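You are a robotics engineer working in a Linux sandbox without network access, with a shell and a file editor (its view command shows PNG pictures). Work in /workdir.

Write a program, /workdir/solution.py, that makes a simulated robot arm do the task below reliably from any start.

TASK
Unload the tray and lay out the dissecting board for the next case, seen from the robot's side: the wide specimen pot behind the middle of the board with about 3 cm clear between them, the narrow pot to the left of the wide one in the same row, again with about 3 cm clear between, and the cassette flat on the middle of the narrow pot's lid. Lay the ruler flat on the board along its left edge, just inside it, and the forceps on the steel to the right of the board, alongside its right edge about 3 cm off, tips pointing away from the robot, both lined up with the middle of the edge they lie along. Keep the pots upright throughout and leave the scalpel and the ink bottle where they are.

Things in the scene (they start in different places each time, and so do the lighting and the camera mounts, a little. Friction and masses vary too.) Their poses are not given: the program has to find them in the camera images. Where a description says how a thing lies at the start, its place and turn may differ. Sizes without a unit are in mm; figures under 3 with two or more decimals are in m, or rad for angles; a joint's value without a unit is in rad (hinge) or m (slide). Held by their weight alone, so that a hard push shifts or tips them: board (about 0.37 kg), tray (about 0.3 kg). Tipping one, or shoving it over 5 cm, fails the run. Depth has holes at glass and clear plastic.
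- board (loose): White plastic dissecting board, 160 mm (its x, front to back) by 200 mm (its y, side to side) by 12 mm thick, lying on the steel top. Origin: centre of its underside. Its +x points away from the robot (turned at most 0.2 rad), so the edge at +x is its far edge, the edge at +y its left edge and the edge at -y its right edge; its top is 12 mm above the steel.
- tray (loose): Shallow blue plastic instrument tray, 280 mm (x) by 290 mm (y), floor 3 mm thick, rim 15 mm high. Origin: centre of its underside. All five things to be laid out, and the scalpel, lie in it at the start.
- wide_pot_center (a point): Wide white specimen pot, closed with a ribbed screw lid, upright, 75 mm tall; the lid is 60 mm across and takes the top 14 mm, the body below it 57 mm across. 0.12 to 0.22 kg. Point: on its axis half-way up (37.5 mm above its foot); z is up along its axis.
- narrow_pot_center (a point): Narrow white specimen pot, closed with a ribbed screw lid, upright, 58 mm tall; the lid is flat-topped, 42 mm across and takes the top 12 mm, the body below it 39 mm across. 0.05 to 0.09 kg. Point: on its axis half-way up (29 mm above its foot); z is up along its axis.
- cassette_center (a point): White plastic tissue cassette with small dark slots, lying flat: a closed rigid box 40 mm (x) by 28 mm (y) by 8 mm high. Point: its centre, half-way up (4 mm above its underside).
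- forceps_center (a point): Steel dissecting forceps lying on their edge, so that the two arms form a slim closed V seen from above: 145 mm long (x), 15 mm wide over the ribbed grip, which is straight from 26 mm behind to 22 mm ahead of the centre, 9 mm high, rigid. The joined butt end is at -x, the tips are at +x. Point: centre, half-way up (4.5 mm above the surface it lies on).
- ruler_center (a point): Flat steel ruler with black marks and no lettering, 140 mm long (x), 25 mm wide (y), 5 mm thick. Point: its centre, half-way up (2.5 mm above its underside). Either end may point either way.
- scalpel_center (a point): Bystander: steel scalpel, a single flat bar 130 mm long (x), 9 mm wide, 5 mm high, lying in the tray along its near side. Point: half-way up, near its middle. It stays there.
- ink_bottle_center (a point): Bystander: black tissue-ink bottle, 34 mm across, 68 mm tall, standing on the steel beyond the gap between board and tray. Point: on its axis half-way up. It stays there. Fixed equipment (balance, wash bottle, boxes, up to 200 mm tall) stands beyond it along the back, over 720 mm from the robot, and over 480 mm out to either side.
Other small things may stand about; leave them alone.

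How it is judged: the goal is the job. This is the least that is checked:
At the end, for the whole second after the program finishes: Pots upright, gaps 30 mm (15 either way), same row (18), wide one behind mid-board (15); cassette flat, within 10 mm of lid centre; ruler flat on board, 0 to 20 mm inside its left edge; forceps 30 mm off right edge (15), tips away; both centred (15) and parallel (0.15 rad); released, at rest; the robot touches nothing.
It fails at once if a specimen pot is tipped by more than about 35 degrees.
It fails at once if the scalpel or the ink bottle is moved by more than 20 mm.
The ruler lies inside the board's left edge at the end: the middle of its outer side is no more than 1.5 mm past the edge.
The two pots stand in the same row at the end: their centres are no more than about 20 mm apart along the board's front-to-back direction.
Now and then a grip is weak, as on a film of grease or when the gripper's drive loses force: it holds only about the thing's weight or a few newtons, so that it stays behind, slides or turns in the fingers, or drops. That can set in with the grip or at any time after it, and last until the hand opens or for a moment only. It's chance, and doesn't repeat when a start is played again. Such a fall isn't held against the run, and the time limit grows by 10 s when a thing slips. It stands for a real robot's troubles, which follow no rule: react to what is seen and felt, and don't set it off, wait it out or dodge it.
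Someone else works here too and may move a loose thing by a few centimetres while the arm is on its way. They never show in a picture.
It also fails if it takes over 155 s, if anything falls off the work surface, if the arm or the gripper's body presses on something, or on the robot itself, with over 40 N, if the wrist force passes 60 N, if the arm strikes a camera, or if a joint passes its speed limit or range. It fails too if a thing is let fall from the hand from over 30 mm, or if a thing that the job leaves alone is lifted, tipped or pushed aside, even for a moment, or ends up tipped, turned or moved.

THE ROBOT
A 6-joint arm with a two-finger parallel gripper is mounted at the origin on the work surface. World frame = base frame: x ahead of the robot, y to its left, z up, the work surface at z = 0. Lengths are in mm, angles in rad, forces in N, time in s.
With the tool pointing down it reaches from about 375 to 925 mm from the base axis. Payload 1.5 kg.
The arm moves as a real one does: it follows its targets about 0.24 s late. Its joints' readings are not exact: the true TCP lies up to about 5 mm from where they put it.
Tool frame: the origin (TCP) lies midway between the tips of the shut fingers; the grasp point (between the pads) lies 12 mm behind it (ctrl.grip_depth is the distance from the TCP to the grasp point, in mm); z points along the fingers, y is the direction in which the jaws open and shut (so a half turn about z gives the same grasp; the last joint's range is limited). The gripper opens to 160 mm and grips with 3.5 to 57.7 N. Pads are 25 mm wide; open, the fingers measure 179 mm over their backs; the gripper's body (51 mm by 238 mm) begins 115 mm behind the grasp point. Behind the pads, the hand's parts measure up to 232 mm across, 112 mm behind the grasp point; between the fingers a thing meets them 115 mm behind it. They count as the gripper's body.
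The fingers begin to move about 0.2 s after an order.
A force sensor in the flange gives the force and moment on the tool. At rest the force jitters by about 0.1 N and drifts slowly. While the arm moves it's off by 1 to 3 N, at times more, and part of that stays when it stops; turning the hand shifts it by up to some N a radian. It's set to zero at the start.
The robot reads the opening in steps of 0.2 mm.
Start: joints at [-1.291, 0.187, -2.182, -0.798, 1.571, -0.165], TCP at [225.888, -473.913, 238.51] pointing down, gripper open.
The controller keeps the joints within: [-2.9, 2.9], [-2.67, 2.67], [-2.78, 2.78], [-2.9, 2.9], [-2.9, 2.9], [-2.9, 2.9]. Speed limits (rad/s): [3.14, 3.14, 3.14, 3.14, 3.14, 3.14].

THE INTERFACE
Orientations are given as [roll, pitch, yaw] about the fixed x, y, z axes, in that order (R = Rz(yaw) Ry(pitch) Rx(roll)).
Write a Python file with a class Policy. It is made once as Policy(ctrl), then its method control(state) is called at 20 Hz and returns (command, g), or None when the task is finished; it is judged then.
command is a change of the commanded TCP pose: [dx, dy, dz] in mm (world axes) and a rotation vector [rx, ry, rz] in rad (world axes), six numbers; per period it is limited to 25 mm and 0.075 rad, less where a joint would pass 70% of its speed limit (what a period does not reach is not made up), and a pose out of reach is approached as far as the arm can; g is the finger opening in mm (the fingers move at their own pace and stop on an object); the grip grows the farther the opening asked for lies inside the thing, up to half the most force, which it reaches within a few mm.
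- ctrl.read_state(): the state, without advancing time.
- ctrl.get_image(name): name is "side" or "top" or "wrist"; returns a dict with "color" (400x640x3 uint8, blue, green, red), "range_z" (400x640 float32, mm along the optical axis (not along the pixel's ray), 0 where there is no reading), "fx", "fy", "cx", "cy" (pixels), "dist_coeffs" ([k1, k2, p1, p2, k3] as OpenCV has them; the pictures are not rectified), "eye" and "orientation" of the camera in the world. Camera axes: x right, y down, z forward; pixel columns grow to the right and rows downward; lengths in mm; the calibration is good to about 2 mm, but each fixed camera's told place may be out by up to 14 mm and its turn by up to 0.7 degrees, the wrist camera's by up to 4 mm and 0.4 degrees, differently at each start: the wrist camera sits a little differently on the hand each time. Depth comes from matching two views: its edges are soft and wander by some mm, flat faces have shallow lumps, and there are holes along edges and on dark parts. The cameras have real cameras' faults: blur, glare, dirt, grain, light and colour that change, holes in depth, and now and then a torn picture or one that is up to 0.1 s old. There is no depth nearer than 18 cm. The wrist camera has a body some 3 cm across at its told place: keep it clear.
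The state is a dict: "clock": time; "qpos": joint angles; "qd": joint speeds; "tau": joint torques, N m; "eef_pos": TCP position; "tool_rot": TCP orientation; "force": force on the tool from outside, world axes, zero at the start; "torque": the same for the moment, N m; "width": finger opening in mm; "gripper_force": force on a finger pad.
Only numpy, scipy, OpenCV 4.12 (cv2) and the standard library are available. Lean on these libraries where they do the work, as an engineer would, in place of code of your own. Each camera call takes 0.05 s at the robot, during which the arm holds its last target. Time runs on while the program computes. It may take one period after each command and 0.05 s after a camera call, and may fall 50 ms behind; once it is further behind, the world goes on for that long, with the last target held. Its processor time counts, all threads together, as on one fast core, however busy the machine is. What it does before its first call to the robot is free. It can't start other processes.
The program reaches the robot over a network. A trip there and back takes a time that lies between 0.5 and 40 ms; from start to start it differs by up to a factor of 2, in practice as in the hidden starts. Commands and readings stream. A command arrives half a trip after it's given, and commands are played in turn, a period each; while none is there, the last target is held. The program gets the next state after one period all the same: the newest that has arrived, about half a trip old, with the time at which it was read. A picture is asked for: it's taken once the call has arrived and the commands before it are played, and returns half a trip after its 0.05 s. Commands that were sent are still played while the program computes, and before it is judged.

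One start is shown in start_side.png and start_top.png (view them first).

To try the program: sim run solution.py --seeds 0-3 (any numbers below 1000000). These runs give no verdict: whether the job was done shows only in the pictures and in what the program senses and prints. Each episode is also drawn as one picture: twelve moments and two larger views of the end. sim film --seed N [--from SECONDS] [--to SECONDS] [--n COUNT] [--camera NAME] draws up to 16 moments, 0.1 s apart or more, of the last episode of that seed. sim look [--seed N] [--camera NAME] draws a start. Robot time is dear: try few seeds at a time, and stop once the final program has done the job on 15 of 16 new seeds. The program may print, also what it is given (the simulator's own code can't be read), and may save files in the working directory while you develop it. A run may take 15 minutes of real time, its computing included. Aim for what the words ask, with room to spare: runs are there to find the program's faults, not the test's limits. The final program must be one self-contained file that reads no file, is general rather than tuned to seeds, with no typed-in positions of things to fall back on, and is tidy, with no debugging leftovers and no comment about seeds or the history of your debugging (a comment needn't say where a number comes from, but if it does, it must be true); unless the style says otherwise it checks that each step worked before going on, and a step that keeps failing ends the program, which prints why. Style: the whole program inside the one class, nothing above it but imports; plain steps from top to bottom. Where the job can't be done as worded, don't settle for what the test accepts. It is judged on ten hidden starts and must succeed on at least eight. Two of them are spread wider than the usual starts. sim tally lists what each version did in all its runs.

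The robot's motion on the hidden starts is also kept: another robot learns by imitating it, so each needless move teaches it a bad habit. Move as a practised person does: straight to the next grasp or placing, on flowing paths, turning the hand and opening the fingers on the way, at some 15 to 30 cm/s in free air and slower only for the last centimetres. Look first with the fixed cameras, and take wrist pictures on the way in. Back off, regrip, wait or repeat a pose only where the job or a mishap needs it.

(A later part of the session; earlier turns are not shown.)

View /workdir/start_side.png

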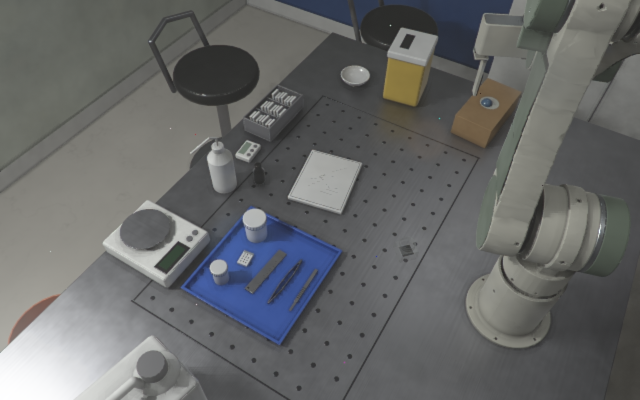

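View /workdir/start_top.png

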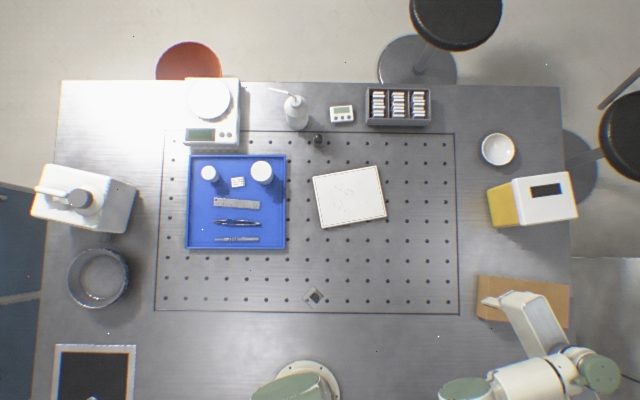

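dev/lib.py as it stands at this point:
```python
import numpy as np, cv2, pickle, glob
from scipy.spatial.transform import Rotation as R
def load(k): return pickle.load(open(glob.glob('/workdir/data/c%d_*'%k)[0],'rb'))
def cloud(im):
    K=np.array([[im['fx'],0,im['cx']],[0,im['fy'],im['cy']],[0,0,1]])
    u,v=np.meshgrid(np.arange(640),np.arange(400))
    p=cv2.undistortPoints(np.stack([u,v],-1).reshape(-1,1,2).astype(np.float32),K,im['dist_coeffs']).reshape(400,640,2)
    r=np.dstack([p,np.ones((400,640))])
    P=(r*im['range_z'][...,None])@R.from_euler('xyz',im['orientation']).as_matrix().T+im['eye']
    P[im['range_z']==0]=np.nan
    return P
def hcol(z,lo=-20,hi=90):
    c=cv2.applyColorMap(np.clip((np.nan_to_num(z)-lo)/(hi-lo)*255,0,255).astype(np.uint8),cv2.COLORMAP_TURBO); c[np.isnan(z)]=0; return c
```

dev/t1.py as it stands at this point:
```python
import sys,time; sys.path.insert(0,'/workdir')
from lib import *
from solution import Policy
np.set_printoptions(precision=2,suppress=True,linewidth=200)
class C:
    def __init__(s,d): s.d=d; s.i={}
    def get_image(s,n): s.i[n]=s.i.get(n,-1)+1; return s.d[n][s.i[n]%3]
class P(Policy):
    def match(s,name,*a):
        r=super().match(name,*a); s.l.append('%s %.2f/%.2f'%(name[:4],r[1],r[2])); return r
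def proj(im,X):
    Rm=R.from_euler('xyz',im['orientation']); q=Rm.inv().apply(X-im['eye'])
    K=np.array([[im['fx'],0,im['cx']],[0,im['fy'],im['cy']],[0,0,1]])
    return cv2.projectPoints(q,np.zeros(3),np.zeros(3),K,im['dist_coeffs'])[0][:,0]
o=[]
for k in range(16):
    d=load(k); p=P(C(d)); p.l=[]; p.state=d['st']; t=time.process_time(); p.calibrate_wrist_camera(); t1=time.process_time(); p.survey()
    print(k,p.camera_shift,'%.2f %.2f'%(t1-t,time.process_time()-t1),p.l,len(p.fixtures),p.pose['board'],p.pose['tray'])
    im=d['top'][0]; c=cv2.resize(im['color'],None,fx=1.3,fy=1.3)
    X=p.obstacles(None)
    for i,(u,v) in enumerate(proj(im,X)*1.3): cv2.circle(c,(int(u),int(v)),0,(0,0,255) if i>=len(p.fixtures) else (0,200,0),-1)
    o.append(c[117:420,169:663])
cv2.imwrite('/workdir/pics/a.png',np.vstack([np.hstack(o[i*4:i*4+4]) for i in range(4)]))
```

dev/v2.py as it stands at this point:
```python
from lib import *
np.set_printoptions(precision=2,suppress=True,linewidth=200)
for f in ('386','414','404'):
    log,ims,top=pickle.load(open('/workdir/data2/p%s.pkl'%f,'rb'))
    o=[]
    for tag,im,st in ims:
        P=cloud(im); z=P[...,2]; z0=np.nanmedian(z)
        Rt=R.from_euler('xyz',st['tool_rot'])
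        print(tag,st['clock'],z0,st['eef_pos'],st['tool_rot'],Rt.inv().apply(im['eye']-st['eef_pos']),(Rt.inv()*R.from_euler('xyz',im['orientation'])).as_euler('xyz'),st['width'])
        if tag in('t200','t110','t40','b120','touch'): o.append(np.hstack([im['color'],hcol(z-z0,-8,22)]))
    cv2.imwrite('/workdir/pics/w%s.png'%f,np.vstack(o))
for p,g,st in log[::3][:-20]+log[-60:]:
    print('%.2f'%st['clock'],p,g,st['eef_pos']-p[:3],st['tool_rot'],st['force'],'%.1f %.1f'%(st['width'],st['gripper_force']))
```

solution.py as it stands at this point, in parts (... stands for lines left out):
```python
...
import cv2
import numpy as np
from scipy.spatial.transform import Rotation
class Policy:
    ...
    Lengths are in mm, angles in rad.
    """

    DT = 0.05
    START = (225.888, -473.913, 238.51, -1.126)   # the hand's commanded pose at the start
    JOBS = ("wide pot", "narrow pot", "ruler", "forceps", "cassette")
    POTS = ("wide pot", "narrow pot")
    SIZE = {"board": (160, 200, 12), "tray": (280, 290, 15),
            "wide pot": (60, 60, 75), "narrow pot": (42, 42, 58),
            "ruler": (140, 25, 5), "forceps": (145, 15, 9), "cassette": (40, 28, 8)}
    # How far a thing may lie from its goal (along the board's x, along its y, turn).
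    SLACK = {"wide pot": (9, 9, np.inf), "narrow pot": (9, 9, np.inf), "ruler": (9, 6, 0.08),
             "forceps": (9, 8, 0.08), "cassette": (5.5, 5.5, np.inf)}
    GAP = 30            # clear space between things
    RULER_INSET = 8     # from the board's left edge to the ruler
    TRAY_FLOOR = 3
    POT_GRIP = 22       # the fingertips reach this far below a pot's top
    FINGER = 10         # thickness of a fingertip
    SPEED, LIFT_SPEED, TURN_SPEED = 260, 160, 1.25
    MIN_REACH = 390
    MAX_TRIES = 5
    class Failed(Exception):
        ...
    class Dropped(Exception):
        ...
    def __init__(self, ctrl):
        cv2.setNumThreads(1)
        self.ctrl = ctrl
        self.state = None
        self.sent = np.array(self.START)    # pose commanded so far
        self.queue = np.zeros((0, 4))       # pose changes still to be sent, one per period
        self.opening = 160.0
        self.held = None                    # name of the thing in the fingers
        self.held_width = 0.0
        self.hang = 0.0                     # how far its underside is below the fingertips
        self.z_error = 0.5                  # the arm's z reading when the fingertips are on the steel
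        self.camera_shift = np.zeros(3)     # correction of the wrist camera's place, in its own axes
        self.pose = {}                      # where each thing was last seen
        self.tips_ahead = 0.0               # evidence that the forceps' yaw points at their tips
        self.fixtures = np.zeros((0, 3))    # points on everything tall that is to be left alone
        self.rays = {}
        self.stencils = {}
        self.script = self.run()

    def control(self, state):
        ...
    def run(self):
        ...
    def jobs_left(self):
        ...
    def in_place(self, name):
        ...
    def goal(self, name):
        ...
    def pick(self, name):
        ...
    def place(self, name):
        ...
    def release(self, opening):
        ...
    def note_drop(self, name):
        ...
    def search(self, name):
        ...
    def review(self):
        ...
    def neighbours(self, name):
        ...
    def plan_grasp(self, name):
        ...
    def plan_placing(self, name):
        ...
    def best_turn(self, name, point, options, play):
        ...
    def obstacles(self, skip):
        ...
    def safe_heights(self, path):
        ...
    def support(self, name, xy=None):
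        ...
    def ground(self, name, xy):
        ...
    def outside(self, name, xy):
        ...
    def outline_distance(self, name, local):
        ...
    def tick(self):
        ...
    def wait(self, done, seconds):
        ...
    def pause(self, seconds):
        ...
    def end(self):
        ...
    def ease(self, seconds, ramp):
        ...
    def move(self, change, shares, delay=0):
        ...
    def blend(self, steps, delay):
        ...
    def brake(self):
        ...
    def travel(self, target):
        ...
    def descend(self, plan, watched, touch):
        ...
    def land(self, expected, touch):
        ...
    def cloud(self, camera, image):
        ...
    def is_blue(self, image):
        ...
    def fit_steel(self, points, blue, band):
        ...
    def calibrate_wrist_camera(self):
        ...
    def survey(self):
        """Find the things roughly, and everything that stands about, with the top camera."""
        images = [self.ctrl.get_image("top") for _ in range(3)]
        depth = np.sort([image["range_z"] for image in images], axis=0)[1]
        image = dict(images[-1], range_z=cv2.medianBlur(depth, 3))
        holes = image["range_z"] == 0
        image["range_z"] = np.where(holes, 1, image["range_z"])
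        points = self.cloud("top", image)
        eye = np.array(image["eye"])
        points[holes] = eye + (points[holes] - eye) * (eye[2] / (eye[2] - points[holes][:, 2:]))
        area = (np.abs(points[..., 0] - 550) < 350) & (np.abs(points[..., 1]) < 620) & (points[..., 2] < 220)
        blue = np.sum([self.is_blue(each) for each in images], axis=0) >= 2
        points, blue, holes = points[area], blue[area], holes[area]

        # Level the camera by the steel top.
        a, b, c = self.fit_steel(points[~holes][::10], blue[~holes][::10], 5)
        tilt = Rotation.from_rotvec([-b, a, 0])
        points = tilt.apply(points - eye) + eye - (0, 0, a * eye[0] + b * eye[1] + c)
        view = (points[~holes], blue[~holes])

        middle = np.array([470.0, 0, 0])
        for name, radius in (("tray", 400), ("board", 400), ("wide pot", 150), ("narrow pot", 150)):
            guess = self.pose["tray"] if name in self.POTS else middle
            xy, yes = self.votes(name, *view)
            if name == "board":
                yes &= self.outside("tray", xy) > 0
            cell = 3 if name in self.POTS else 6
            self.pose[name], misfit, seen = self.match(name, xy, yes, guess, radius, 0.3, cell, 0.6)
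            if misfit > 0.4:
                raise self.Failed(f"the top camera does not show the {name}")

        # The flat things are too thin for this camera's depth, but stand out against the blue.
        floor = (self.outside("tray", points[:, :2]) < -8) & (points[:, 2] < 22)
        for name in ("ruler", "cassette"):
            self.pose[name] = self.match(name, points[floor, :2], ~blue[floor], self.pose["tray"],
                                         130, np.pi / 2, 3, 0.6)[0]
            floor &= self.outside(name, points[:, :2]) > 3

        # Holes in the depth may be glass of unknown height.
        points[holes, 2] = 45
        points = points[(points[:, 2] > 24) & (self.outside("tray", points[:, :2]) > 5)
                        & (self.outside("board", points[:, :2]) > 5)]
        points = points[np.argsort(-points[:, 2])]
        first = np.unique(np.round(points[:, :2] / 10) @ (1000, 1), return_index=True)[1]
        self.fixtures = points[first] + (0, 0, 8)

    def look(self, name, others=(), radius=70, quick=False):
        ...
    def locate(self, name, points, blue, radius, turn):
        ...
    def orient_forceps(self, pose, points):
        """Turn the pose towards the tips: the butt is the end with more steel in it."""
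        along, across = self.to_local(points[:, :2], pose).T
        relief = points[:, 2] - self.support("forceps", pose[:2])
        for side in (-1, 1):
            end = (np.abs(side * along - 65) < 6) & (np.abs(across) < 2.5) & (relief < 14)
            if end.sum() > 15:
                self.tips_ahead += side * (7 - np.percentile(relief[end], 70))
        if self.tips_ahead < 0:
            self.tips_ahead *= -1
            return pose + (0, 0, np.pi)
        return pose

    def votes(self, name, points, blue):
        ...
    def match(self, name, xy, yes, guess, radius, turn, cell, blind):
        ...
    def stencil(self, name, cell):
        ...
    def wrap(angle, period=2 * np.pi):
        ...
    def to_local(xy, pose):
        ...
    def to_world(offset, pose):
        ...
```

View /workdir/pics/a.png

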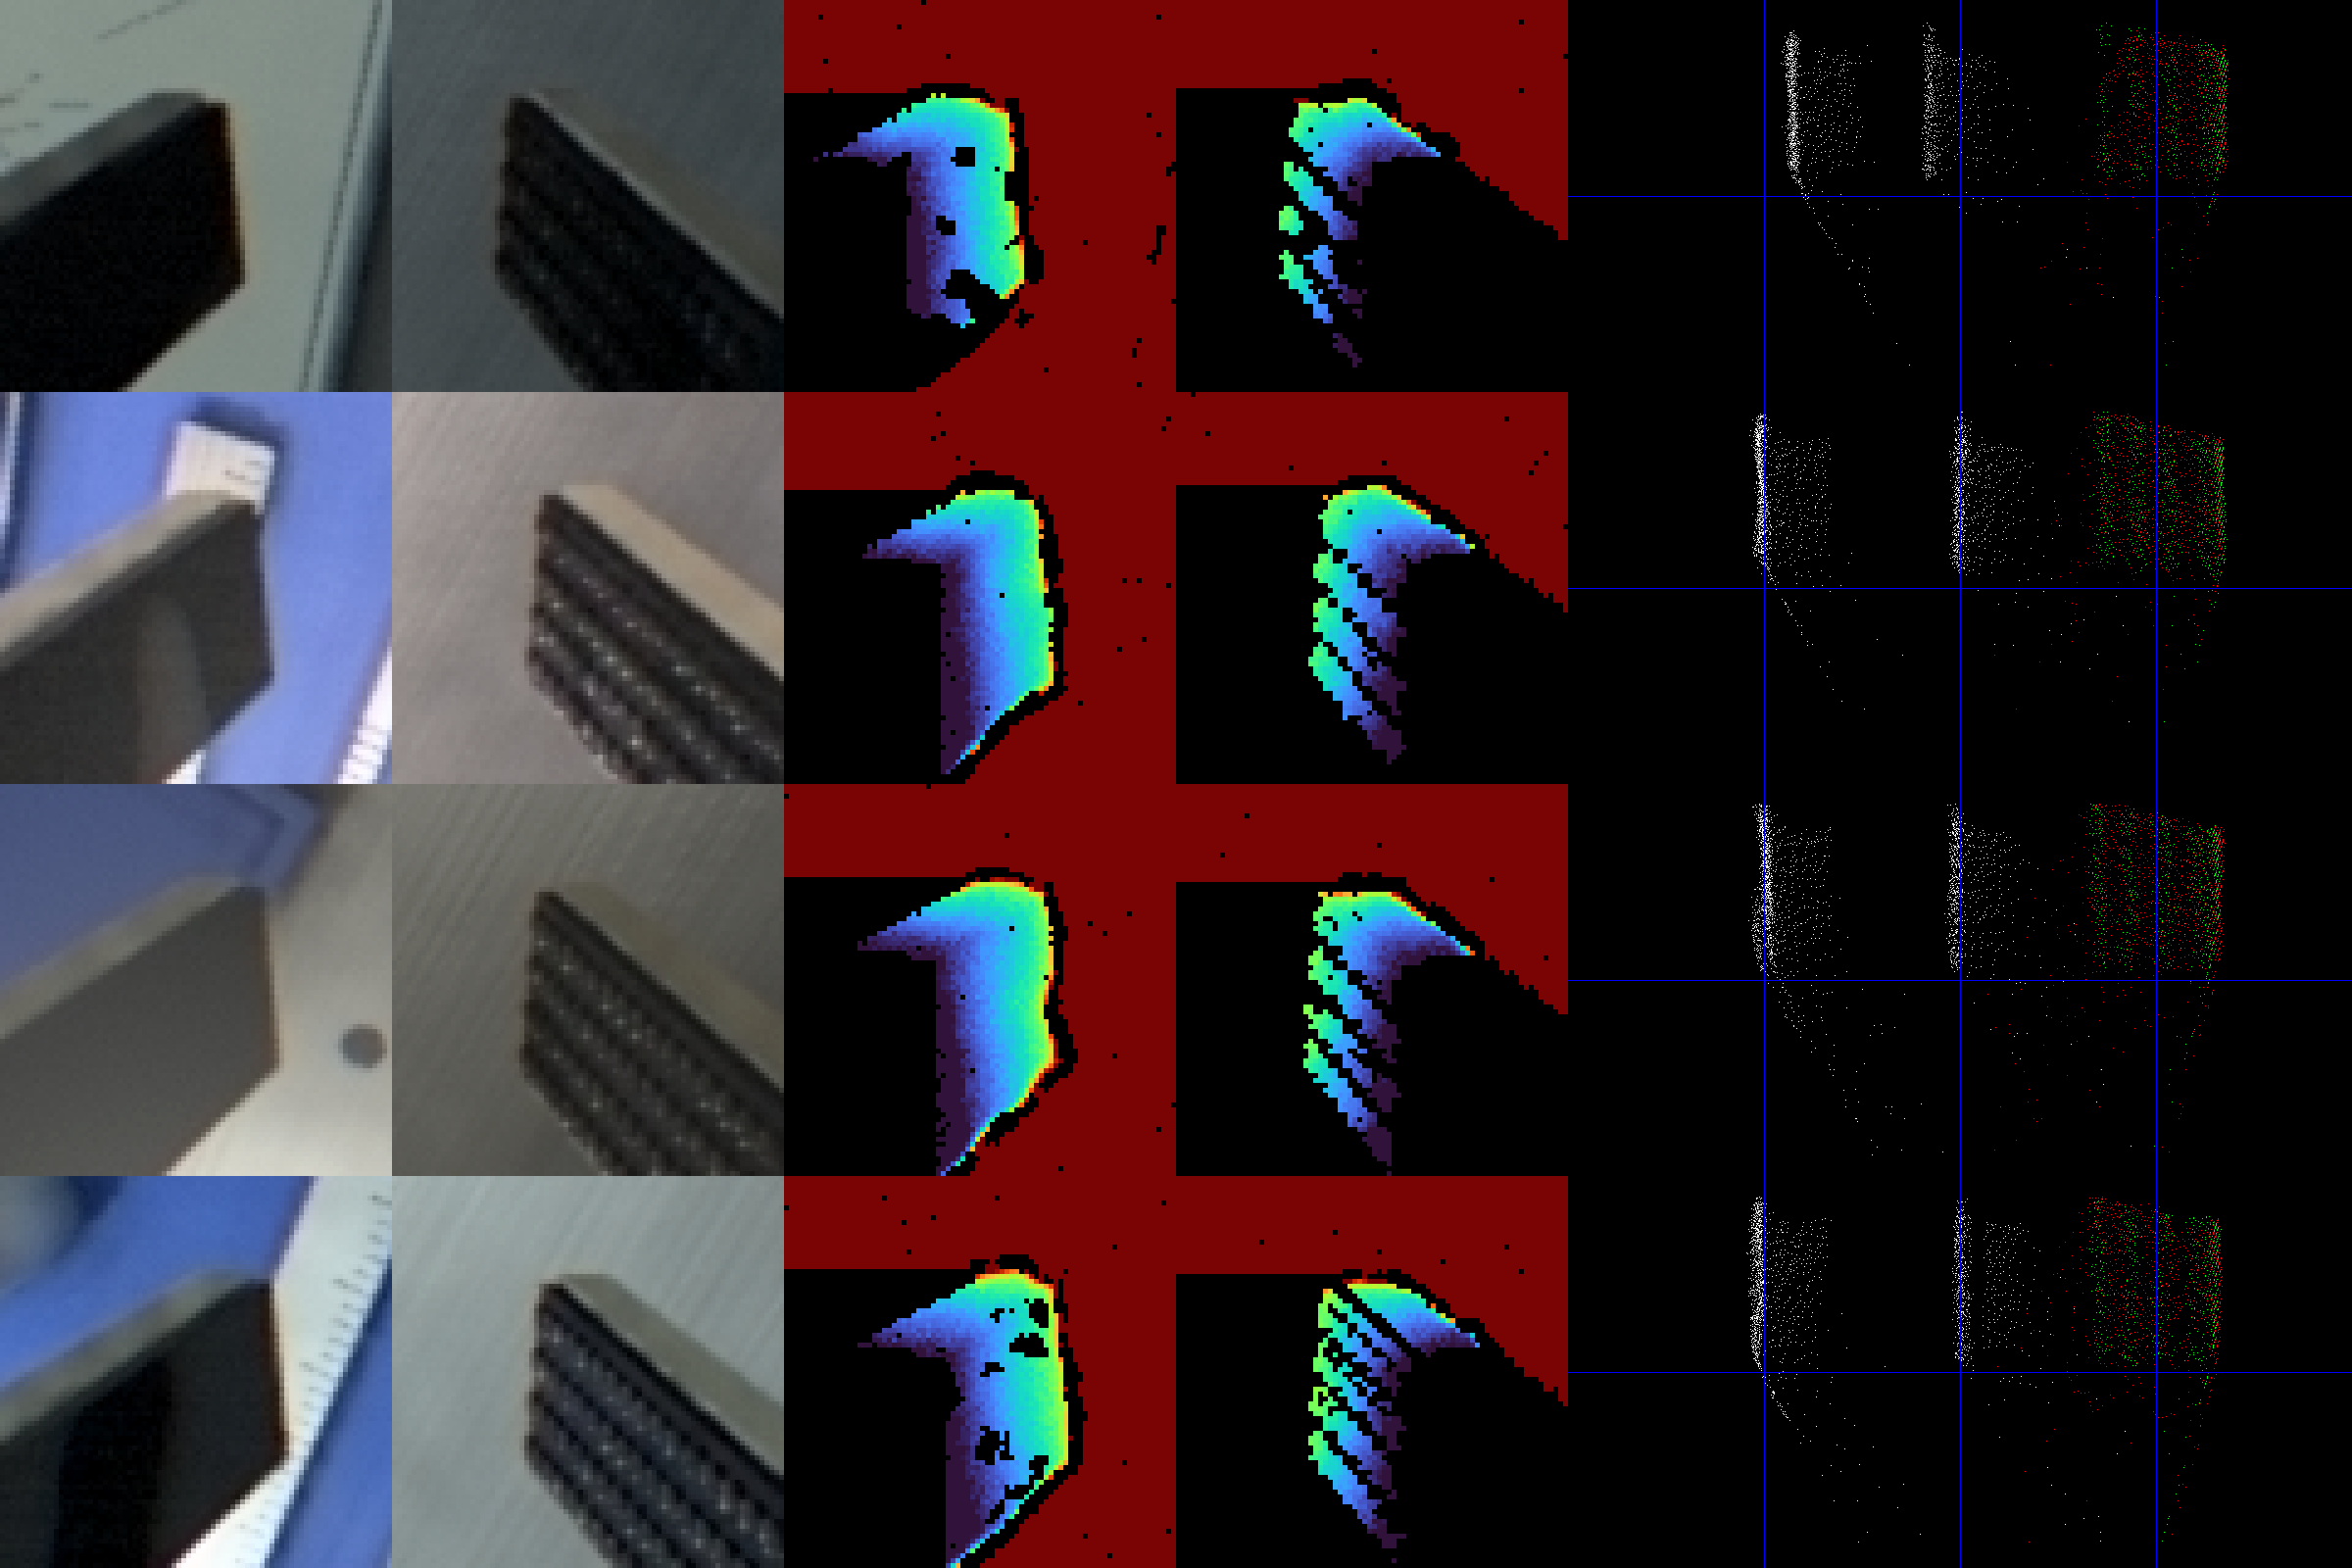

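```bash
cd /workdir; sed -i 's/t1=time.process_time(); p.survey()/t1=time.process_time()\n    try: p.survey()\n    except Exception as e: print(k,e,p.l,p.pose); continue/' dev/t1.py; python3 dev/t1.py
```

```text
0 the top camera does not show the tray ['tray 0.48/0.95'] {'tray': array([440., 330.,   0.])}
1 [ 0.02 -1.83 -0.4 ] 0.07 0.53 ['tray 0.39/0.96', 'boar 0.15/1.00', 'wide 0.22/0.93', 'narr 0.25/0.99', 'rule 0.28/1.00', 'cass 0.29/1.00'] 1196 [452.   132.    -0.22] [ 440.   -282.      0.07]
2 [0.84 0.99 0.22] 0.03 0.55 ['tray 0.27/0.95', 'boar 0.20/1.00', 'wide 0.21/0.91', 'narr 0.12/0.93', 'rule 0.27/1.00', 'cass 0.34/1.00'] 1229 [ 368. -288.    0.] [386.   270.    -0.11]
3 [ 0.36 -1.75 -0.39] 0.04 0.52 ['tray 0.37/0.95', 'boar 0.17/1.00', 'wide 0.19/0.95', 'narr 0.12/0.90', 'rule 0.23/1.00', 'cass 0.26/1.00'] 1181 [518.   282.    -0.17] [ 524.   -240.     -0.14]
4 [0.77 1.47 0.32] 0.04 0.51 ['tray 0.36/0.95', 'boar 0.18/1.00', 'wide 0.13/0.87', 'narr 0.17/0.94', 'rule 0.18/1.00', 'cass 0.45/1.00'] 1235 [572.   186.    -0.17] [ 566.   -126.     -0.11]
5 the top camera does not show the tray ['tray 0.53/0.96'] {'tray': array([374.  , 300.  ,  -0.14])}
6 [-0.22  0.04  0.01] 0.07 0.56 ['tray 0.39/0.96', 'boar 0.20/1.00', 'wide 0.15/0.89', 'narr 0.09/0.85', 'rule 0.28/1.00', 'cass 0.36/1.00'] 1252 [476. 138.   0.] [ 464.   -222.     -0.04]
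7 the top camera does not show the tray ['tray 0.40/0.95'] {'tray': array([458.  , 228.  ,   0.11])}
8 [-0.74  0.86  0.19] 0.05 0.58 ['tray 0.38/0.95', 'boar 0.15/1.00', 'wide 0.20/0.95', 'narr 0.11/0.84', 'rule 0.36/1.00', 'cass 0.26/1.00'] 1209 [ 530.   -288.      0.11] [524.   282.     0.11]
9 [ 2.02 -0.31 -0.07] 0.05 0.53 ['tray 0.34/0.96', 'boar 0.20/1.00', 'wide 0.16/0.87', 'narr 0.11/0.87', 'rule 0.32/1.00', 'cass 0.45/1.00'] 1321 [452.   240.     0.11] [ 458.   -276.     -0.04]
10 the top camera does not show the tray ['tray 0.44/0.96'] {'tray': array([ 530.  , -150.  ,    0.11])}
11 [-0.36 -2.39 -0.53] 0.07 0.54 ['tray 0.27/0.96', 'boar 0.15/1.00', 'wide 0.12/0.90', 'narr 0.10/0.89', 'rule 0.30/1.00', 'cass 0.29/1.00'] 1329 [380.   264.    -0.17] [ 356.   -306.     -0.07]
12 the top camera does not show the tray ['tray 0.41/0.96'] {'tray': array([488.  , 240.  ,  -0.11])}
13 [-1.06  0.42  0.09] 0.07 0.54 ['tray 0.30/0.95', 'boar 0.20/1.00', 'wide 0.15/0.89', 'narr 0.21/0.75', 'rule 0.46/1.00', 'cass 0.22/1.00'] 1171 [548.   -96.    -0.11] [530.   228.    -0.18]
14 the top camera does not show the tray ['tray 0.41/0.96'] {'tray': array([536.  , 288.  ,   0.07])}
15 the top camera does not show the tray ['tray 0.41/0.95'] {'tray': array([ 530.  , -246.  ,   -0.04])}
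Traceback (most recent call last):
  File "/workdir/dev/t1.py", line 25, in <module>
    cv2.imwrite('/workdir/pics/a.png',np.vstack([np.hstack(o[i*4:i*4+4]) for i in range(4)]))
                                                 ~~~~~~~~~^^^^^^^^^^^^^^
ValueError: need at least one array to concatenate
```

```bash
cd /workdir; sed -i 's/if misfit > 0.4:/if misfit > 0.7:/' solution.py; python3 dev/t1.py | cut -c1-200; cat > dev/t2.py <<'E'
from lib import *
for f in ('386','414','404'):
    log,ims,top=pickle.load(open('/workdir/data2/p%s.pkl'%f,'rb'))
    for tag,im,st in ims+[('t200',top,0)]:
        if tag=='t200':
            P=cloud(im); c=im['color'].astype(float); b=(c[...,0]>1.4*c[...,2]+8)&(P[...,2]>-20)&(P[...,2]<25)
            n,l,s,_=cv2.connectedComponentsWithStats(b.astype(np.uint8)); b=l==1+np.argmax(s[1:,4])
            print(cv2.minAreaRect(P[b][:,:2].astype(np.float32)),cv2.minAreaRect(P[b&(P[...,2]>12)][:,:2].astype(np.float32)))
E
python3 dev/t2.py
```

View /workdir/pics/a.png

```text
0 [ 3.69 -1.19 -0.26] 0.05 0.53 ['tray 0.48/0.95', 'boar 0.20/1.00', 'wide 0.22/0.93', 'narr 0.15/0.94', 'rule 0.15/1.00', 'cass 0.17/1.00'] 1271 [ 404.   -300.      0.17] [440. 330.   0.]
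1 [ 0.02 -1.83 -0.4 ] 0.03 0.55 ['tray 0.39/0.96', 'boar 0.15/1.00', 'wide 0.22/0.93', 'narr 0.25/0.99', 'rule 0.28/1.00', 'cass 0.29/1.00'] 1196 [452.   132.    -0.22] [ 440.   -282.      0.07]
2 [0.84 0.99 0.22] 0.03 0.54 ['tray 0.27/0.95', 'boar 0.20/1.00', 'wide 0.21/0.91', 'narr 0.12/0.93', 'rule 0.27/1.00', 'cass 0.34/1.00'] 1229 [ 368. -288.    0.] [386.   270.    -0.11]
3 [ 0.36 -1.75 -0.39] 0.03 0.55 ['tray 0.37/0.95', 'boar 0.17/1.00', 'wide 0.19/0.95', 'narr 0.12/0.90', 'rule 0.23/1.00', 'cass 0.26/1.00'] 1181 [518.   282.    -0.17] [ 524.   -240.     -0.14]
4 [0.77 1.47 0.32] 0.04 0.57 ['tray 0.36/0.95', 'boar 0.18/1.00', 'wide 0.13/0.87', 'narr 0.17/0.94', 'rule 0.18/1.00', 'cass 0.45/1.00'] 1235 [572.   186.    -0.17] [ 566.   -126.     -0.11]
5 [0.05 3.09 0.68] 0.04 0.51 ['tray 0.53/0.96', 'boar 0.19/1.00', 'wide 0.09/0.89', 'narr 0.11/0.81', 'rule 0.18/1.00', 'cass 0.24/1.00'] 1277 [ 386.   -234.     -0.11] [374.   300.    -0.14]
6 [-0.22  0.04  0.01] 0.04 0.52 ['tray 0.39/0.96', 'boar 0.20/1.00', 'wide 0.15/0.89', 'narr 0.09/0.85', 'rule 0.28/1.00', 'cass 0.36/1.00'] 1252 [476. 138.   0.] [ 464.   -222.     -0.04]
7 [1.66 0.69 0.15] 0.04 0.55 ['tray 0.40/0.95', 'boar 0.15/1.00', 'wide 0.30/0.99', 'narr 0.16/0.94', 'rule 0.23/1.00', 'cass 0.35/1.00'] 1246 [ 404.   -174.     -0.11] [458.   228.     0.11]
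8 [-0.74  0.86  0.19] 0.04 0.53 ['tray 0.38/0.95', 'boar 0.15/1.00', 'wide 0.20/0.95', 'narr 0.11/0.84', 'rule 0.36/1.00', 'cass 0.26/1.00'] 1209 [ 530.   -288.      0.11] [524.   282.     0.11]
9 [ 2.02 -0.31 -0.07] 0.04 0.53 ['tray 0.34/0.96', 'boar 0.20/1.00', 'wide 0.16/0.87', 'narr 0.11/0.87', 'rule 0.32/1.00', 'cass 0.45/1.00'] 1321 [452.   240.     0.11] [ 458.   -276.     -0.04]
10 [ 3.5  -1.51 -0.33] 0.04 0.56 ['tray 0.44/0.96', 'boar 0.20/1.00', 'wide 0.21/0.95', 'narr 0.09/0.71', 'rule 0.13/1.00', 'cass 0.20/1.00'] 1246 [524.   234.    -0.17] [ 530.   -150.      0.11]
11 [-0.36 -2.39 -0.53] 0.05 0.57 ['tray 0.27/0.96', 'boar 0.15/1.00', 'wide 0.12/0.90', 'narr 0.10/0.89', 'rule 0.30/1.00', 'cass 0.29/1.00'] 1329 [380.   264.    -0.17] [ 356.   -306.     -0.07]
12 [1.38 1.95 0.43] 0.04 0.55 ['tray 0.41/0.96', 'boar 0.13/1.00', 'wide 0.08/0.86', 'narr 0.13/0.84', 'rule 0.21/1.00', 'cass 0.30/1.00'] 1243 [ 512.   -162.     -0.11] [488.   240.    -0.11]
13 [-1.06  0.42  0.09] 0.04 0.55 ['tray 0.30/0.95', 'boar 0.20/1.00', 'wide 0.15/0.89', 'narr 0.21/0.75', 'rule 0.46/1.00', 'cass 0.22/1.00'] 1171 [548.   -96.    -0.11] [530.   228.    -0.18]
14 [-0.06 -1.03 -0.23] 0.05 0.56 ['tray 0.41/0.96', 'boar 0.15/1.00', 'wide 0.18/0.95', 'narr 0.15/0.87', 'rule 0.26/1.00', 'cass 0.28/1.00'] 1266 [ 572.   -234.      0.17] [536.   288.     0.07]
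15 [4.59 0.98 0.22] 0.04 0.52 ['tray 0.41/0.95', 'boar 0.19/1.00', 'wide 0.22/0.96', 'narr 0.14/0.82', 'rule 0.22/1.00', 'cass 0.34/1.00'] 1245 [542.   312.    -0.17] [ 530.   -246.     -0.04]
((455.41864013671875, 323.4601135253906), (314.8938293457031, 304.0272521972656), 87.80818176269531) ((455.5960693359375, 321.00213623046875), (302.56732177734375, 290.6878967285156), 87.74315643310547)
((435.74072265625, 342.58056640625), (308.8574523925781, 294.588623046875), 88.55632781982422) ((430.1800231933594, 376.29010009765625), (219.35635375976562, 271.15472412109375), 89.19689178466797)
((434.1575622558594, -280.58001708984375), (296.01751708984375, 303.78460693359375), 2.9399306774139404) ((433.0902099609375, -279.4403076171875), (290.3966064453125, 300.47943115234375), 3.1680400371551514)
((437.2933349609375, -277.35870361328125), (292.82012939453125, 301.9909973144531), 3.2529518604278564) ((437.5810546875, -276.3765869140625), (287.7966613769531, 296.1604919433594), 3.361825704574585)
((519.7617797851562, -249.00521850585938), (272.5184326171875, 293.9961853027344), 81.07400512695312) ((518.2728271484375, -257.72613525390625), (253.63082885742188, 288.8045349121094), 81.57769775390625)
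((533.5320434570312, -235.52113342285156), (300.33990478515625, 293.8525085449219), 82.28263092041016) ((531.890625, -234.88687133789062), (299.5156555175781, 290.39959716796875), 82.29322052001953)
```

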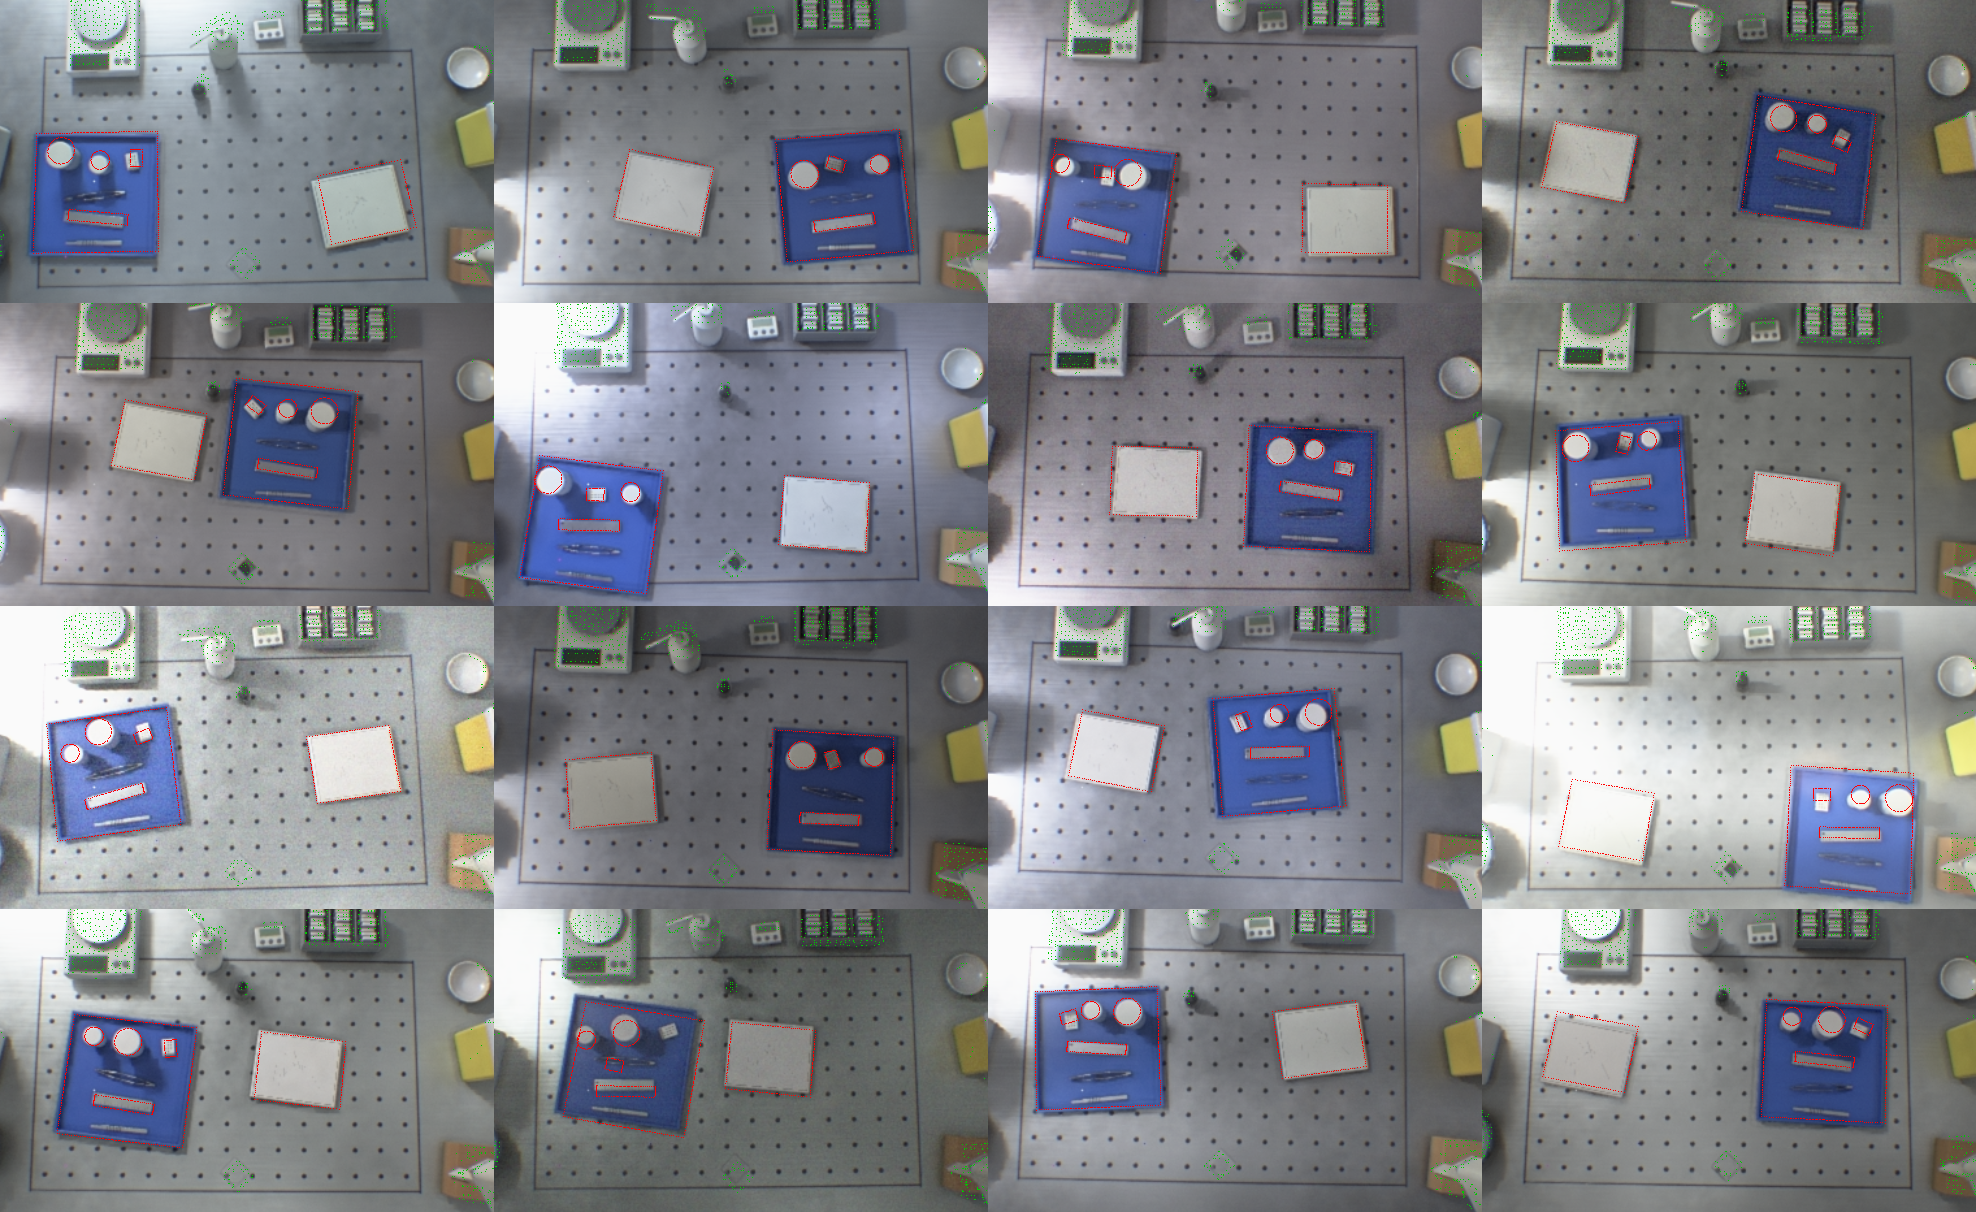

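```bash
cd /workdir; python3 - <<'E'
import re
s=open('solution.py').read()
s=s.replace('"tray": (280, 290, 15)','"tray": (288, 298, 15)')
s=s.replace("""        points, blue, holes = points[area], blue[area], holes[area]
""","""        red = np.median([each["color"][..., 2][area] for each in images], axis=0)
        points, blue, holes = points[area], blue[area], holes[area]
""")
s=s.replace("""        for name in ("ruler", "cassette"):
            self.pose[name] = self.match(name, points[floor, :2], ~blue[floor]""","""        pale = red > 1.3 * np.median(red[floor]) + 15
        for name in ("ruler", "cassette"):
            self.pose[name] = self.match(name, points[floor, :2], pale[floor]""")
s=s.replace("if misfit > 0.7:","if misfit > 0.55:")
open('solution.py','w').write(s)
E
cat >> dev/t1.py <<'E'
    
for k in range(16):
    d=load(k); p=P(C(d)); p.l=[]; p.state=d['st']; p.survey(); o=[]
    for n in('top','wrist'):
        im=d[n][0]; X=cloud(im); c=cv2.blur(im['color'],(2,2)).astype(float); r=c[...,0]/(c[...,2]+6)
        t=(p.outside('tray',X[...,:2])<-20)&(X[...,2]<20); s=(p.outside('tray',X[...,:2])>25)&(abs(X[...,2])<20)
        o+=[np.percentile(r[t],[20,50]) if t.sum()>500 else None,np.percentile(r[s],[50,98])]
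    print(k,o)
E
python3 dev/t1.py | cut -c1-200
cat > dev/wrap.py <<'E'

import pickle, time, os
Base=Policy
class Rec:
    def __init__(s,c,p): s.c=c; s.p=p
    def get_image(s,n):
        im=s.c.get_image(n); s.p.ims.append((n,im,s.p.state,{k:v.copy() for k,v in s.p.pose.items()})); return im
    def __getattr__(s,k): return getattr(s.c,k)
class Policy(Base):
    def __init__(s,ctrl):
        np.set_printoptions(precision=2,suppress=True,linewidth=200)
        s.ims=[]; s.log=[]; s.txt=[]; super().__init__(Rec(ctrl,s))
    def say(s,*a): s.txt.append('%6.2f '%s.state['clock']+' '.join(str(x) for x in a))
    def control(s,st):
        try: r=super().control(st)
        except Exception:
            import traceback; traceback.print_exc(); print(traceback.format_exc()); r=None
        s.log.append((s.sent.copy(),s.opening,st,s.held))
        if r is None:
            b=s.pose['board']
            print('final',{n:(s.to_local(s.pose[n][:2],(*s.goal(n)[:2],b[2])).round(1).tolist(),round(float(s.wrap(s.pose[n][2]-b[2],2*np.pi if n=='forceps' else np.pi)),2)) if n in('ruler','forceps') else s.to_local(s.pose[n][:2],(*s.goal(n)[:2],b[2])).round(1).tolist() for n in s.JOBS if n in s.pose},'tips %.1f'%getattr(s,'tips_ahead',0))
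            e=[im for n,im,*_ in s.ims if n=='top'][0]['eye']; key='%d_%d'%(e[0]*10,e[2]*10)
            print('key',key,'looks',len(s.ims),'searches',sum('search' in t for t in s.txt),'picks',sum(' pick ' in t for t in s.txt),'aborts',sum('abort' in t for t in s.txt))
            open('/workdir/logs/%s.txt'%key,'w').write('\n'.join(s.txt)+'\n')
            pickle.dump((s.log,s.ims,s.camera_shift,s.pose),open('/workdir/logs/%s.pkl'%key,'wb'))
        return r
    def match(s,*a):
        s.m=super().match(*a); return s.m
    def locate(s,name,*a):
        old=s.pose.get(name,np.zeros(3)).copy(); t=time.process_time(); r=super().locate(name,*a)
        s.say('   #%d'%(len(s.ims)-1),name,'OK' if r else 'no',s.m[0],'d',s.m[0]-old,'mis %.2f seen %.2f'%s.m[1:3],'%dms'%(1e3*(time.process_time()-t)),'tips %.1f'%s.tips_ahead if name=='forceps' else ''); return r
    def pick(s,n):
        s.say('pick',n); r=yield from super().pick(n); s.say('picked',r,'w',s.state['width'],'F %.1f'%s.state['gripper_force'],'hang %.1f'%s.hang,s.sent,s.state['eef_pos']-s.sent[:3]); return r
    def search(s,n):
        s.say('search',n); yield from super().search(n)
    def note_drop(s,n):
        s.say('DROP',n,s.state['eef_pos']); yield from super().note_drop(n)
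    def descend(s,*a):
        r=yield from super().descend(*a)
        if not r: s.say('abort')
        return r
    def land(s,e,t):
        yield from super().land(e,t); s.say('landed dz %.1f'%(s.state['eef_pos'][2]-e),s.state['force'],'zerr %.1f'%s.z_error,'plane %.1f'%(s.pl@[*s.sent[:2],1]))
    def fit_steel(s,*a):
        s.pl=super().fit_steel(*a); return s.pl
E
cat > dev/go.sh <<'E'
cd /workdir; mkdir -p logs; cat solution.py dev/wrap.py > dev/dbg.py; sim run dev/dbg.py --seeds $1
E
cat > dev/t3.py <<'E'
import sys,time; sys.path.insert(0,'/workdir')
from lib import *
from solution import Policy
np.set_printoptions(precision=2,suppress=True,linewidth=200)
class C:
    def get_image(s,n): return s.im
class P(Policy):
    def match(s,name,*a):
        s.m=super().match(name,*a); return s.m
    def locate(s,name,*a):
        t=time.process_time(); r=super().locate(name,*a); print('   ',name,r,s.m[0],'%.2f %.2f'%s.m[1:3],'%dms'%(1e3*(time.process_time()-t)),s.tips_ahead if name=='forceps' else ''); return r
for f in ('386','414','404'):
    log,ims,top=pickle.load(open('/workdir/data2/p%s.pkl'%f,'rb'))
    c=C(); c.im=top; p=P(c); p.survey(); print(p.pose)
    for tag,im,st in ims:
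        if tag in ('t200','t110','t40','b120','b30'):
            print(f,tag); c.im=im; p.sent[:3]=st['eef_pos']
            list(p.look('ruler',['wide pot','narrow pot','cassette','forceps']) if tag[0]=='t' else p.look('board'))
E
python3 dev/t3.py
```

```text
0 [ 3.69 -1.19 -0.26] 0.05 0.58 ['tray 0.23/0.95', 'boar 0.20/1.00', 'wide 0.22/0.93', 'narr 0.15/0.94', 'rule 0.12/1.00', 'cass 0.20/1.00'] 1271 [ 404.   -300.      0.17] [440. 330.   0.]
1 [ 0.02 -1.83 -0.4 ] 0.03 0.55 ['tray 0.17/0.96', 'boar 0.15/1.00', 'wide 0.22/0.93', 'narr 0.25/0.99', 'rule 0.23/1.00', 'cass 0.17/1.00'] 1196 [452.   132.    -0.22] [ 440.   -282.      0.07]
2 [0.84 0.99 0.22] 0.03 0.56 ['tray 0.18/0.95', 'boar 0.20/1.00', 'wide 0.21/0.91', 'narr 0.13/0.93', 'rule 0.16/1.00', 'cass 0.32/1.00'] 1229 [ 368. -288.    0.] [386.  288.   -0.1]
3 [ 0.36 -1.75 -0.39] 0.04 0.55 ['tray 0.16/0.95', 'boar 0.17/1.00', 'wide 0.19/0.95', 'narr 0.12/0.90', 'rule 0.12/1.00', 'cass 0.31/1.00'] 1181 [518.   282.    -0.17] [ 524.   -240.     -0.14]
4 [0.77 1.47 0.32] 0.04 0.54 ['tray 0.15/0.96', 'boar 0.18/1.00', 'wide 0.13/0.87', 'narr 0.17/0.94', 'rule 0.13/1.00', 'cass 0.27/1.00'] 1235 [572.   186.    -0.17] [ 566.  -126.    -0.1]
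5 [0.05 3.09 0.68] 0.04 0.51 ['tray 0.28/0.96', 'boar 0.19/1.00', 'wide 0.09/0.89', 'narr 0.11/0.81', 'rule 0.16/1.00', 'cass 0.31/1.00'] 1277 [ 386.   -234.     -0.11] [374.   306.    -0.14]
6 [-0.22  0.04  0.01] 0.04 0.50 ['tray 0.17/0.96', 'boar 0.20/1.00', 'wide 0.15/0.89', 'narr 0.09/0.85', 'rule 0.18/1.00', 'cass 0.22/1.00'] 1252 [476. 138.   0.] [ 464.   -222.     -0.03]
7 [1.66 0.69 0.15] 0.04 0.52 ['tray 0.18/0.95', 'boar 0.15/1.00', 'wide 0.30/0.99', 'narr 0.16/0.94', 'rule 0.16/1.00', 'cass 0.20/1.00'] 1246 [ 404.   -174.     -0.11] [458.  228.    0.1]
8 [-0.74  0.86  0.19] 0.04 0.56 ['tray 0.17/0.96', 'boar 0.15/1.00', 'wide 0.20/0.95', 'narr 0.11/0.84', 'rule 0.20/1.00', 'cass 0.21/1.00'] 1209 [ 530.   -288.      0.11] [530.  282.    0.1]
9 [ 2.02 -0.31 -0.07] 0.04 0.58 ['tray 0.16/0.96', 'boar 0.20/1.00', 'wide 0.16/0.87', 'narr 0.11/0.87', 'rule 0.17/1.00', 'cass 0.14/1.00'] 1321 [452.   240.     0.11] [ 458.   -276.     -0.03]
10 [ 3.5  -1.51 -0.33] 0.04 0.56 ['tray 0.20/0.96', 'boar 0.20/1.00', 'wide 0.21/0.95', 'narr 0.09/0.71', 'rule 0.13/1.00', 'cass 0.19/1.00'] 1246 [524.   234.    -0.17] [ 530.  -150.     0.1]
11 [-0.36 -2.39 -0.53] 0.05 0.56 ['tray 0.17/0.95', 'boar 0.15/1.00', 'wide 0.12/0.90', 'narr 0.10/0.89', 'rule 0.12/1.00', 'cass 0.23/1.00'] 1329 [380.   264.    -0.17] [ 350.  -312.    -0.1]
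12 [1.38 1.95 0.43] 0.04 0.54 ['tray 0.19/0.96', 'boar 0.13/1.00', 'wide 0.07/0.86', 'narr 0.14/0.84', 'rule 0.15/1.00', 'cass 0.23/1.00'] 1243 [ 512.   -162.     -0.11] [488.   240.    -0.14]
13 [-1.06  0.42  0.09] 0.04 0.56 ['tray 0.21/0.96', 'boar 0.20/1.00', 'wide 0.15/0.89', 'narr 0.21/0.75', 'rule 0.18/1.00', 'cass 0.17/1.00'] 1171 [548.   -96.    -0.11] [530.   240.    -0.14]
14 [-0.06 -1.03 -0.23] 0.04 0.57 ['tray 0.19/0.96', 'boar 0.15/1.00', 'wide 0.18/0.95', 'narr 0.15/0.87', 'rule 0.21/1.00', 'cass 0.29/1.00'] 1266 [ 572.   -234.      0.17] [536.   288.     0.07]
15 [4.59 0.98 0.22] 0.05 0.55 ['tray 0.19/0.96', 'boar 0.19/1.00', 'wide 0.22/0.96', 'narr 0.14/0.82', 'rule 0.15/1.00', 'cass 0.24/1.00'] 1245 [542.   312.    -0.17] [ 530.   -246.     -0.03]
0 [array([1.82, 2.23]), array([1.07, 1.14]), None, array([1.06, 1.12])]
1 [array([1.8 , 2.07]), array([1.01, 1.08]), array([1.48, 1.94]), array([0.91, 0.97])]
2 [array([1.46, 1.78]), array([0.98, 1.05]), None, array([0.94, 0.99])]
3 [array([1.73, 2.07]), array([0.93, 1.02]), array([1.42, 1.7 ]), array([0.89, 0.95])]
4 [array([1.69, 2.03]), array([0.96, 1.03]), array([2.44, 2.47]), array([1.02, 1.05])]
5 [array([1.97, 2.36]), array([1.13, 1.22]), None, array([0.86, 0.92])]
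6 [array([1.67, 1.96]), array([0.97, 1.05]), array([1.79, 2.3 ]), array([1.04, 1.07])]
7 [array([1.72, 1.99]), array([0.93, 1.01]), None, array([1.2 , 1.25])]
8 [array([1.46, 1.72]), array([0.98, 1.06]), None, array([0.99, 1.02])]
9 [array([1.62, 1.93]), array([0.99, 1.07]), array([1.68, 2.07]), array([0.99, 1.02])]
10 [array([1.97, 2.28]), array([1.05, 1.13]), array([2.21, 2.42]), array([1.02, 1.05])]
11 [array([1.52, 1.8 ]), array([0.97, 1.01]), array([1.95, 2.38]), array([1.03, 1.06])]
12 [array([1.69, 2.12]), array([0.97, 1.05]), None, array([1.  , 1.05])]
13 [array([1.42, 1.71]), array([0.95, 1.02]), None, array([1.  , 1.04])]
14 [array([1.51, 1.8 ]), array([0.99, 1.06]), None, array([0.93, 0.98])]
15 [array([1.91, 2.19]), array([0.95, 1.02]), array([1.35, 1.74]), array([1.08, 1.11])]
{'tray': array([440., 330.,   0.]), 'board': array([ 404.  , -300.  ,    0.22]), 'wide pot': array([530., 393.,   0.]), 'narrow pot': array([509., 309.,   0.]), 'ruler': array([383.  , 330.  ,   1.47]), 'cassette': array([518.  , 240.  ,   0.15])}
386 t200
    tray False [454.5  317.5   -0.04] 0.35 0.85 99ms 
    ruler True [396.   323.     1.42] 0.08 0.99 64ms 
    wide pot False [545. 385.   0.] 0.30 0.92 7ms 
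    narrow pot True [522. 299.   0.] 0.17 0.93 6ms 
    cassette True [531.  230.    0.1] 0.17 1.00 18ms 
    forceps False [451.   322.     1.69] 0.25 1.00 111ms 0.0
386 t110
    tray False [452.   316.5   -0.03] 0.25 0.69 98ms 
    ruler True [396.   322.     1.43] 0.07 0.64 61ms 
    wide pot False [529. 375.   0.] 0.16 0.00 5ms 
    narrow pot False [523. 299.   0.] 0.24 0.94 5ms 
    cassette True [530.  230.    0.1] 0.15 1.00 15ms 
    forceps False [451.   321.     1.67] 0.23 0.95 85ms 0.0
386 t40
    tray False [450.5  314.    -0.06] 0.20 0.54 88ms 
    ruler True [396.   322.     1.43] 0.08 0.64 64ms 
    wide pot False [547. 389.   0.] 0.03 0.00 5ms 
    narrow pot False [524. 299.   0.] 0.29 0.91 7ms 
    cassette True [531.  230.    0.1] 0.16 1.00 18ms 
    forceps False [477.   275.     1.49] 1.00 0.99 99ms 0.0
386 b120
    board True [ 405.5  -302.5     0.16] 0.07 0.78 50ms 
386 b30
    board True [ 406.5  -302.5     0.16] 0.04 0.47 53ms 
{'tray': array([ 440.  , -282.  ,    0.07]), 'board': array([452.  , 132.  ,  -0.22]), 'wide pot': array([ 482.  , -183.  ,    0.07]), 'narrow pot': array([ 506.  , -354.  ,    0.07]), 'ruler': array([ 377.  , -276.  ,   -1.45]), 'cassette': array([ 515. , -264. ,    1.4])}
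414 t200
    tray True [ 433.5  -279.      0.06] 0.13 0.83 89ms 
    ruler True [ 371.   -278.     -1.47] 0.11 1.00 58ms 
    wide pot False [ 480.   -182.      0.07] 0.27 0.83 6ms 
    narrow pot True [ 503.   -355.      0.07] 0.14 0.95 5ms 
    cassette True [ 506.   -266.      1.25] 0.11 0.94 15ms 
    forceps False [ 428.5  -281.      1.68] 0.38 1.00 87ms 0.0
414 t110
    tray True [ 431.   -280.      0.06] 0.13 0.65 97ms 
    ruler True [ 371.   -279.     -1.45] 0.08 0.74 66ms 
    wide pot False [ 484.   -184.      0.07] 0.33 0.53 6ms 
    narrow pot False [ 505.   -356.      0.07] 0.21 0.75 6ms 
    cassette True [ 507.   -266.      1.25] 0.10 0.65 18ms 
    forceps False [ 428.   -281.      1.66] 0.27 0.76 98ms 0.0
414 t40
    tray True [ 431.   -284.      0.05] 0.13 0.57 99ms 
    ruler True [ 371.   -280.     -1.47] 0.08 0.52 66ms 
    wide pot False [ 463.   -231.      0.07] 0.29 0.00 5ms 
    narrow pot False [ 549.   -364.      0.07] 0.67 0.00 6ms 
    cassette False [ 507.   -265.      1.25] 0.23 0.98 18ms 
    forceps False [ 408.  -335.     1.8] 1.00 0.99 94ms 0.0
414 b120
    board True [438.5 125.5  -0.2] 0.08 0.84 49ms 
414 b30
    board True [439.5 125.5  -0.2] 0.07 0.67 53ms 
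{'tray': array([ 524.  , -240.  ,   -0.14]), 'board': array([518.  , 282.  ,  -0.17]), 'wide pot': array([ 620.  , -168.  ,   -0.14]), 'narrow pot': array([ 608.  , -252.  ,   -0.14]), 'ruler': array([ 524.  , -234.  ,    1.33]), 'cassette': array([ 578.  , -318.  ,   -0.58])}
404 t200
    tray False [ 520.   -235.5    -0.15] 0.25 0.84 94ms 
    ruler True [ 520.  -232.     1.3] 0.10 1.00 61ms 
    wide pot False [ 617.   -161.     -0.14] 0.20 0.96 6ms 
    narrow pot False [ 605.   -247.     -0.14] 0.20 0.93 5ms 
    cassette True [ 574.   -318.     -0.53] 0.11 1.00 17ms 
    forceps False [ 466.   -225.      1.37] 0.22 0.99 96ms 0.0
404 t110
    tray True [ 522.5  -232.     -0.17] 0.18 0.66 100ms 
    ruler True [ 521.  -232.     1.3] 0.08 0.99 66ms 
    wide pot False [ 616.   -162.     -0.14] 0.11 0.14 6ms 
    narrow pot False [ 606.   -248.     -0.14] 0.20 0.94 5ms 
    cassette True [ 574.   -317.     -0.53] 0.12 1.00 19ms 
    forceps False [ 548.5  -242.      1.32] 1.00 1.00 109ms 0.0
404 t40
    tray False [ 518.5  -233.     -0.12] 0.25 0.56 105ms 
    ruler True [ 522.  -232.     1.3] 0.08 0.46 72ms 
    wide pot False [ 619.   -157.     -0.14] 0.56 0.00 6ms 
    narrow pot False [ 607.   -248.     -0.14] 0.25 0.93 7ms 
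    cassette True [ 575.   -318.     -0.53] 0.15 1.00 20ms 
    forceps False [ 541.5  -273.      1.15] 1.00 0.95 101ms 0.0
404 b120
    board True [530.   272.5   -0.18] 0.07 0.96 64ms 
404 b30
    board True [528.5  272.5   -0.17] 0.08 0.93 58ms
```

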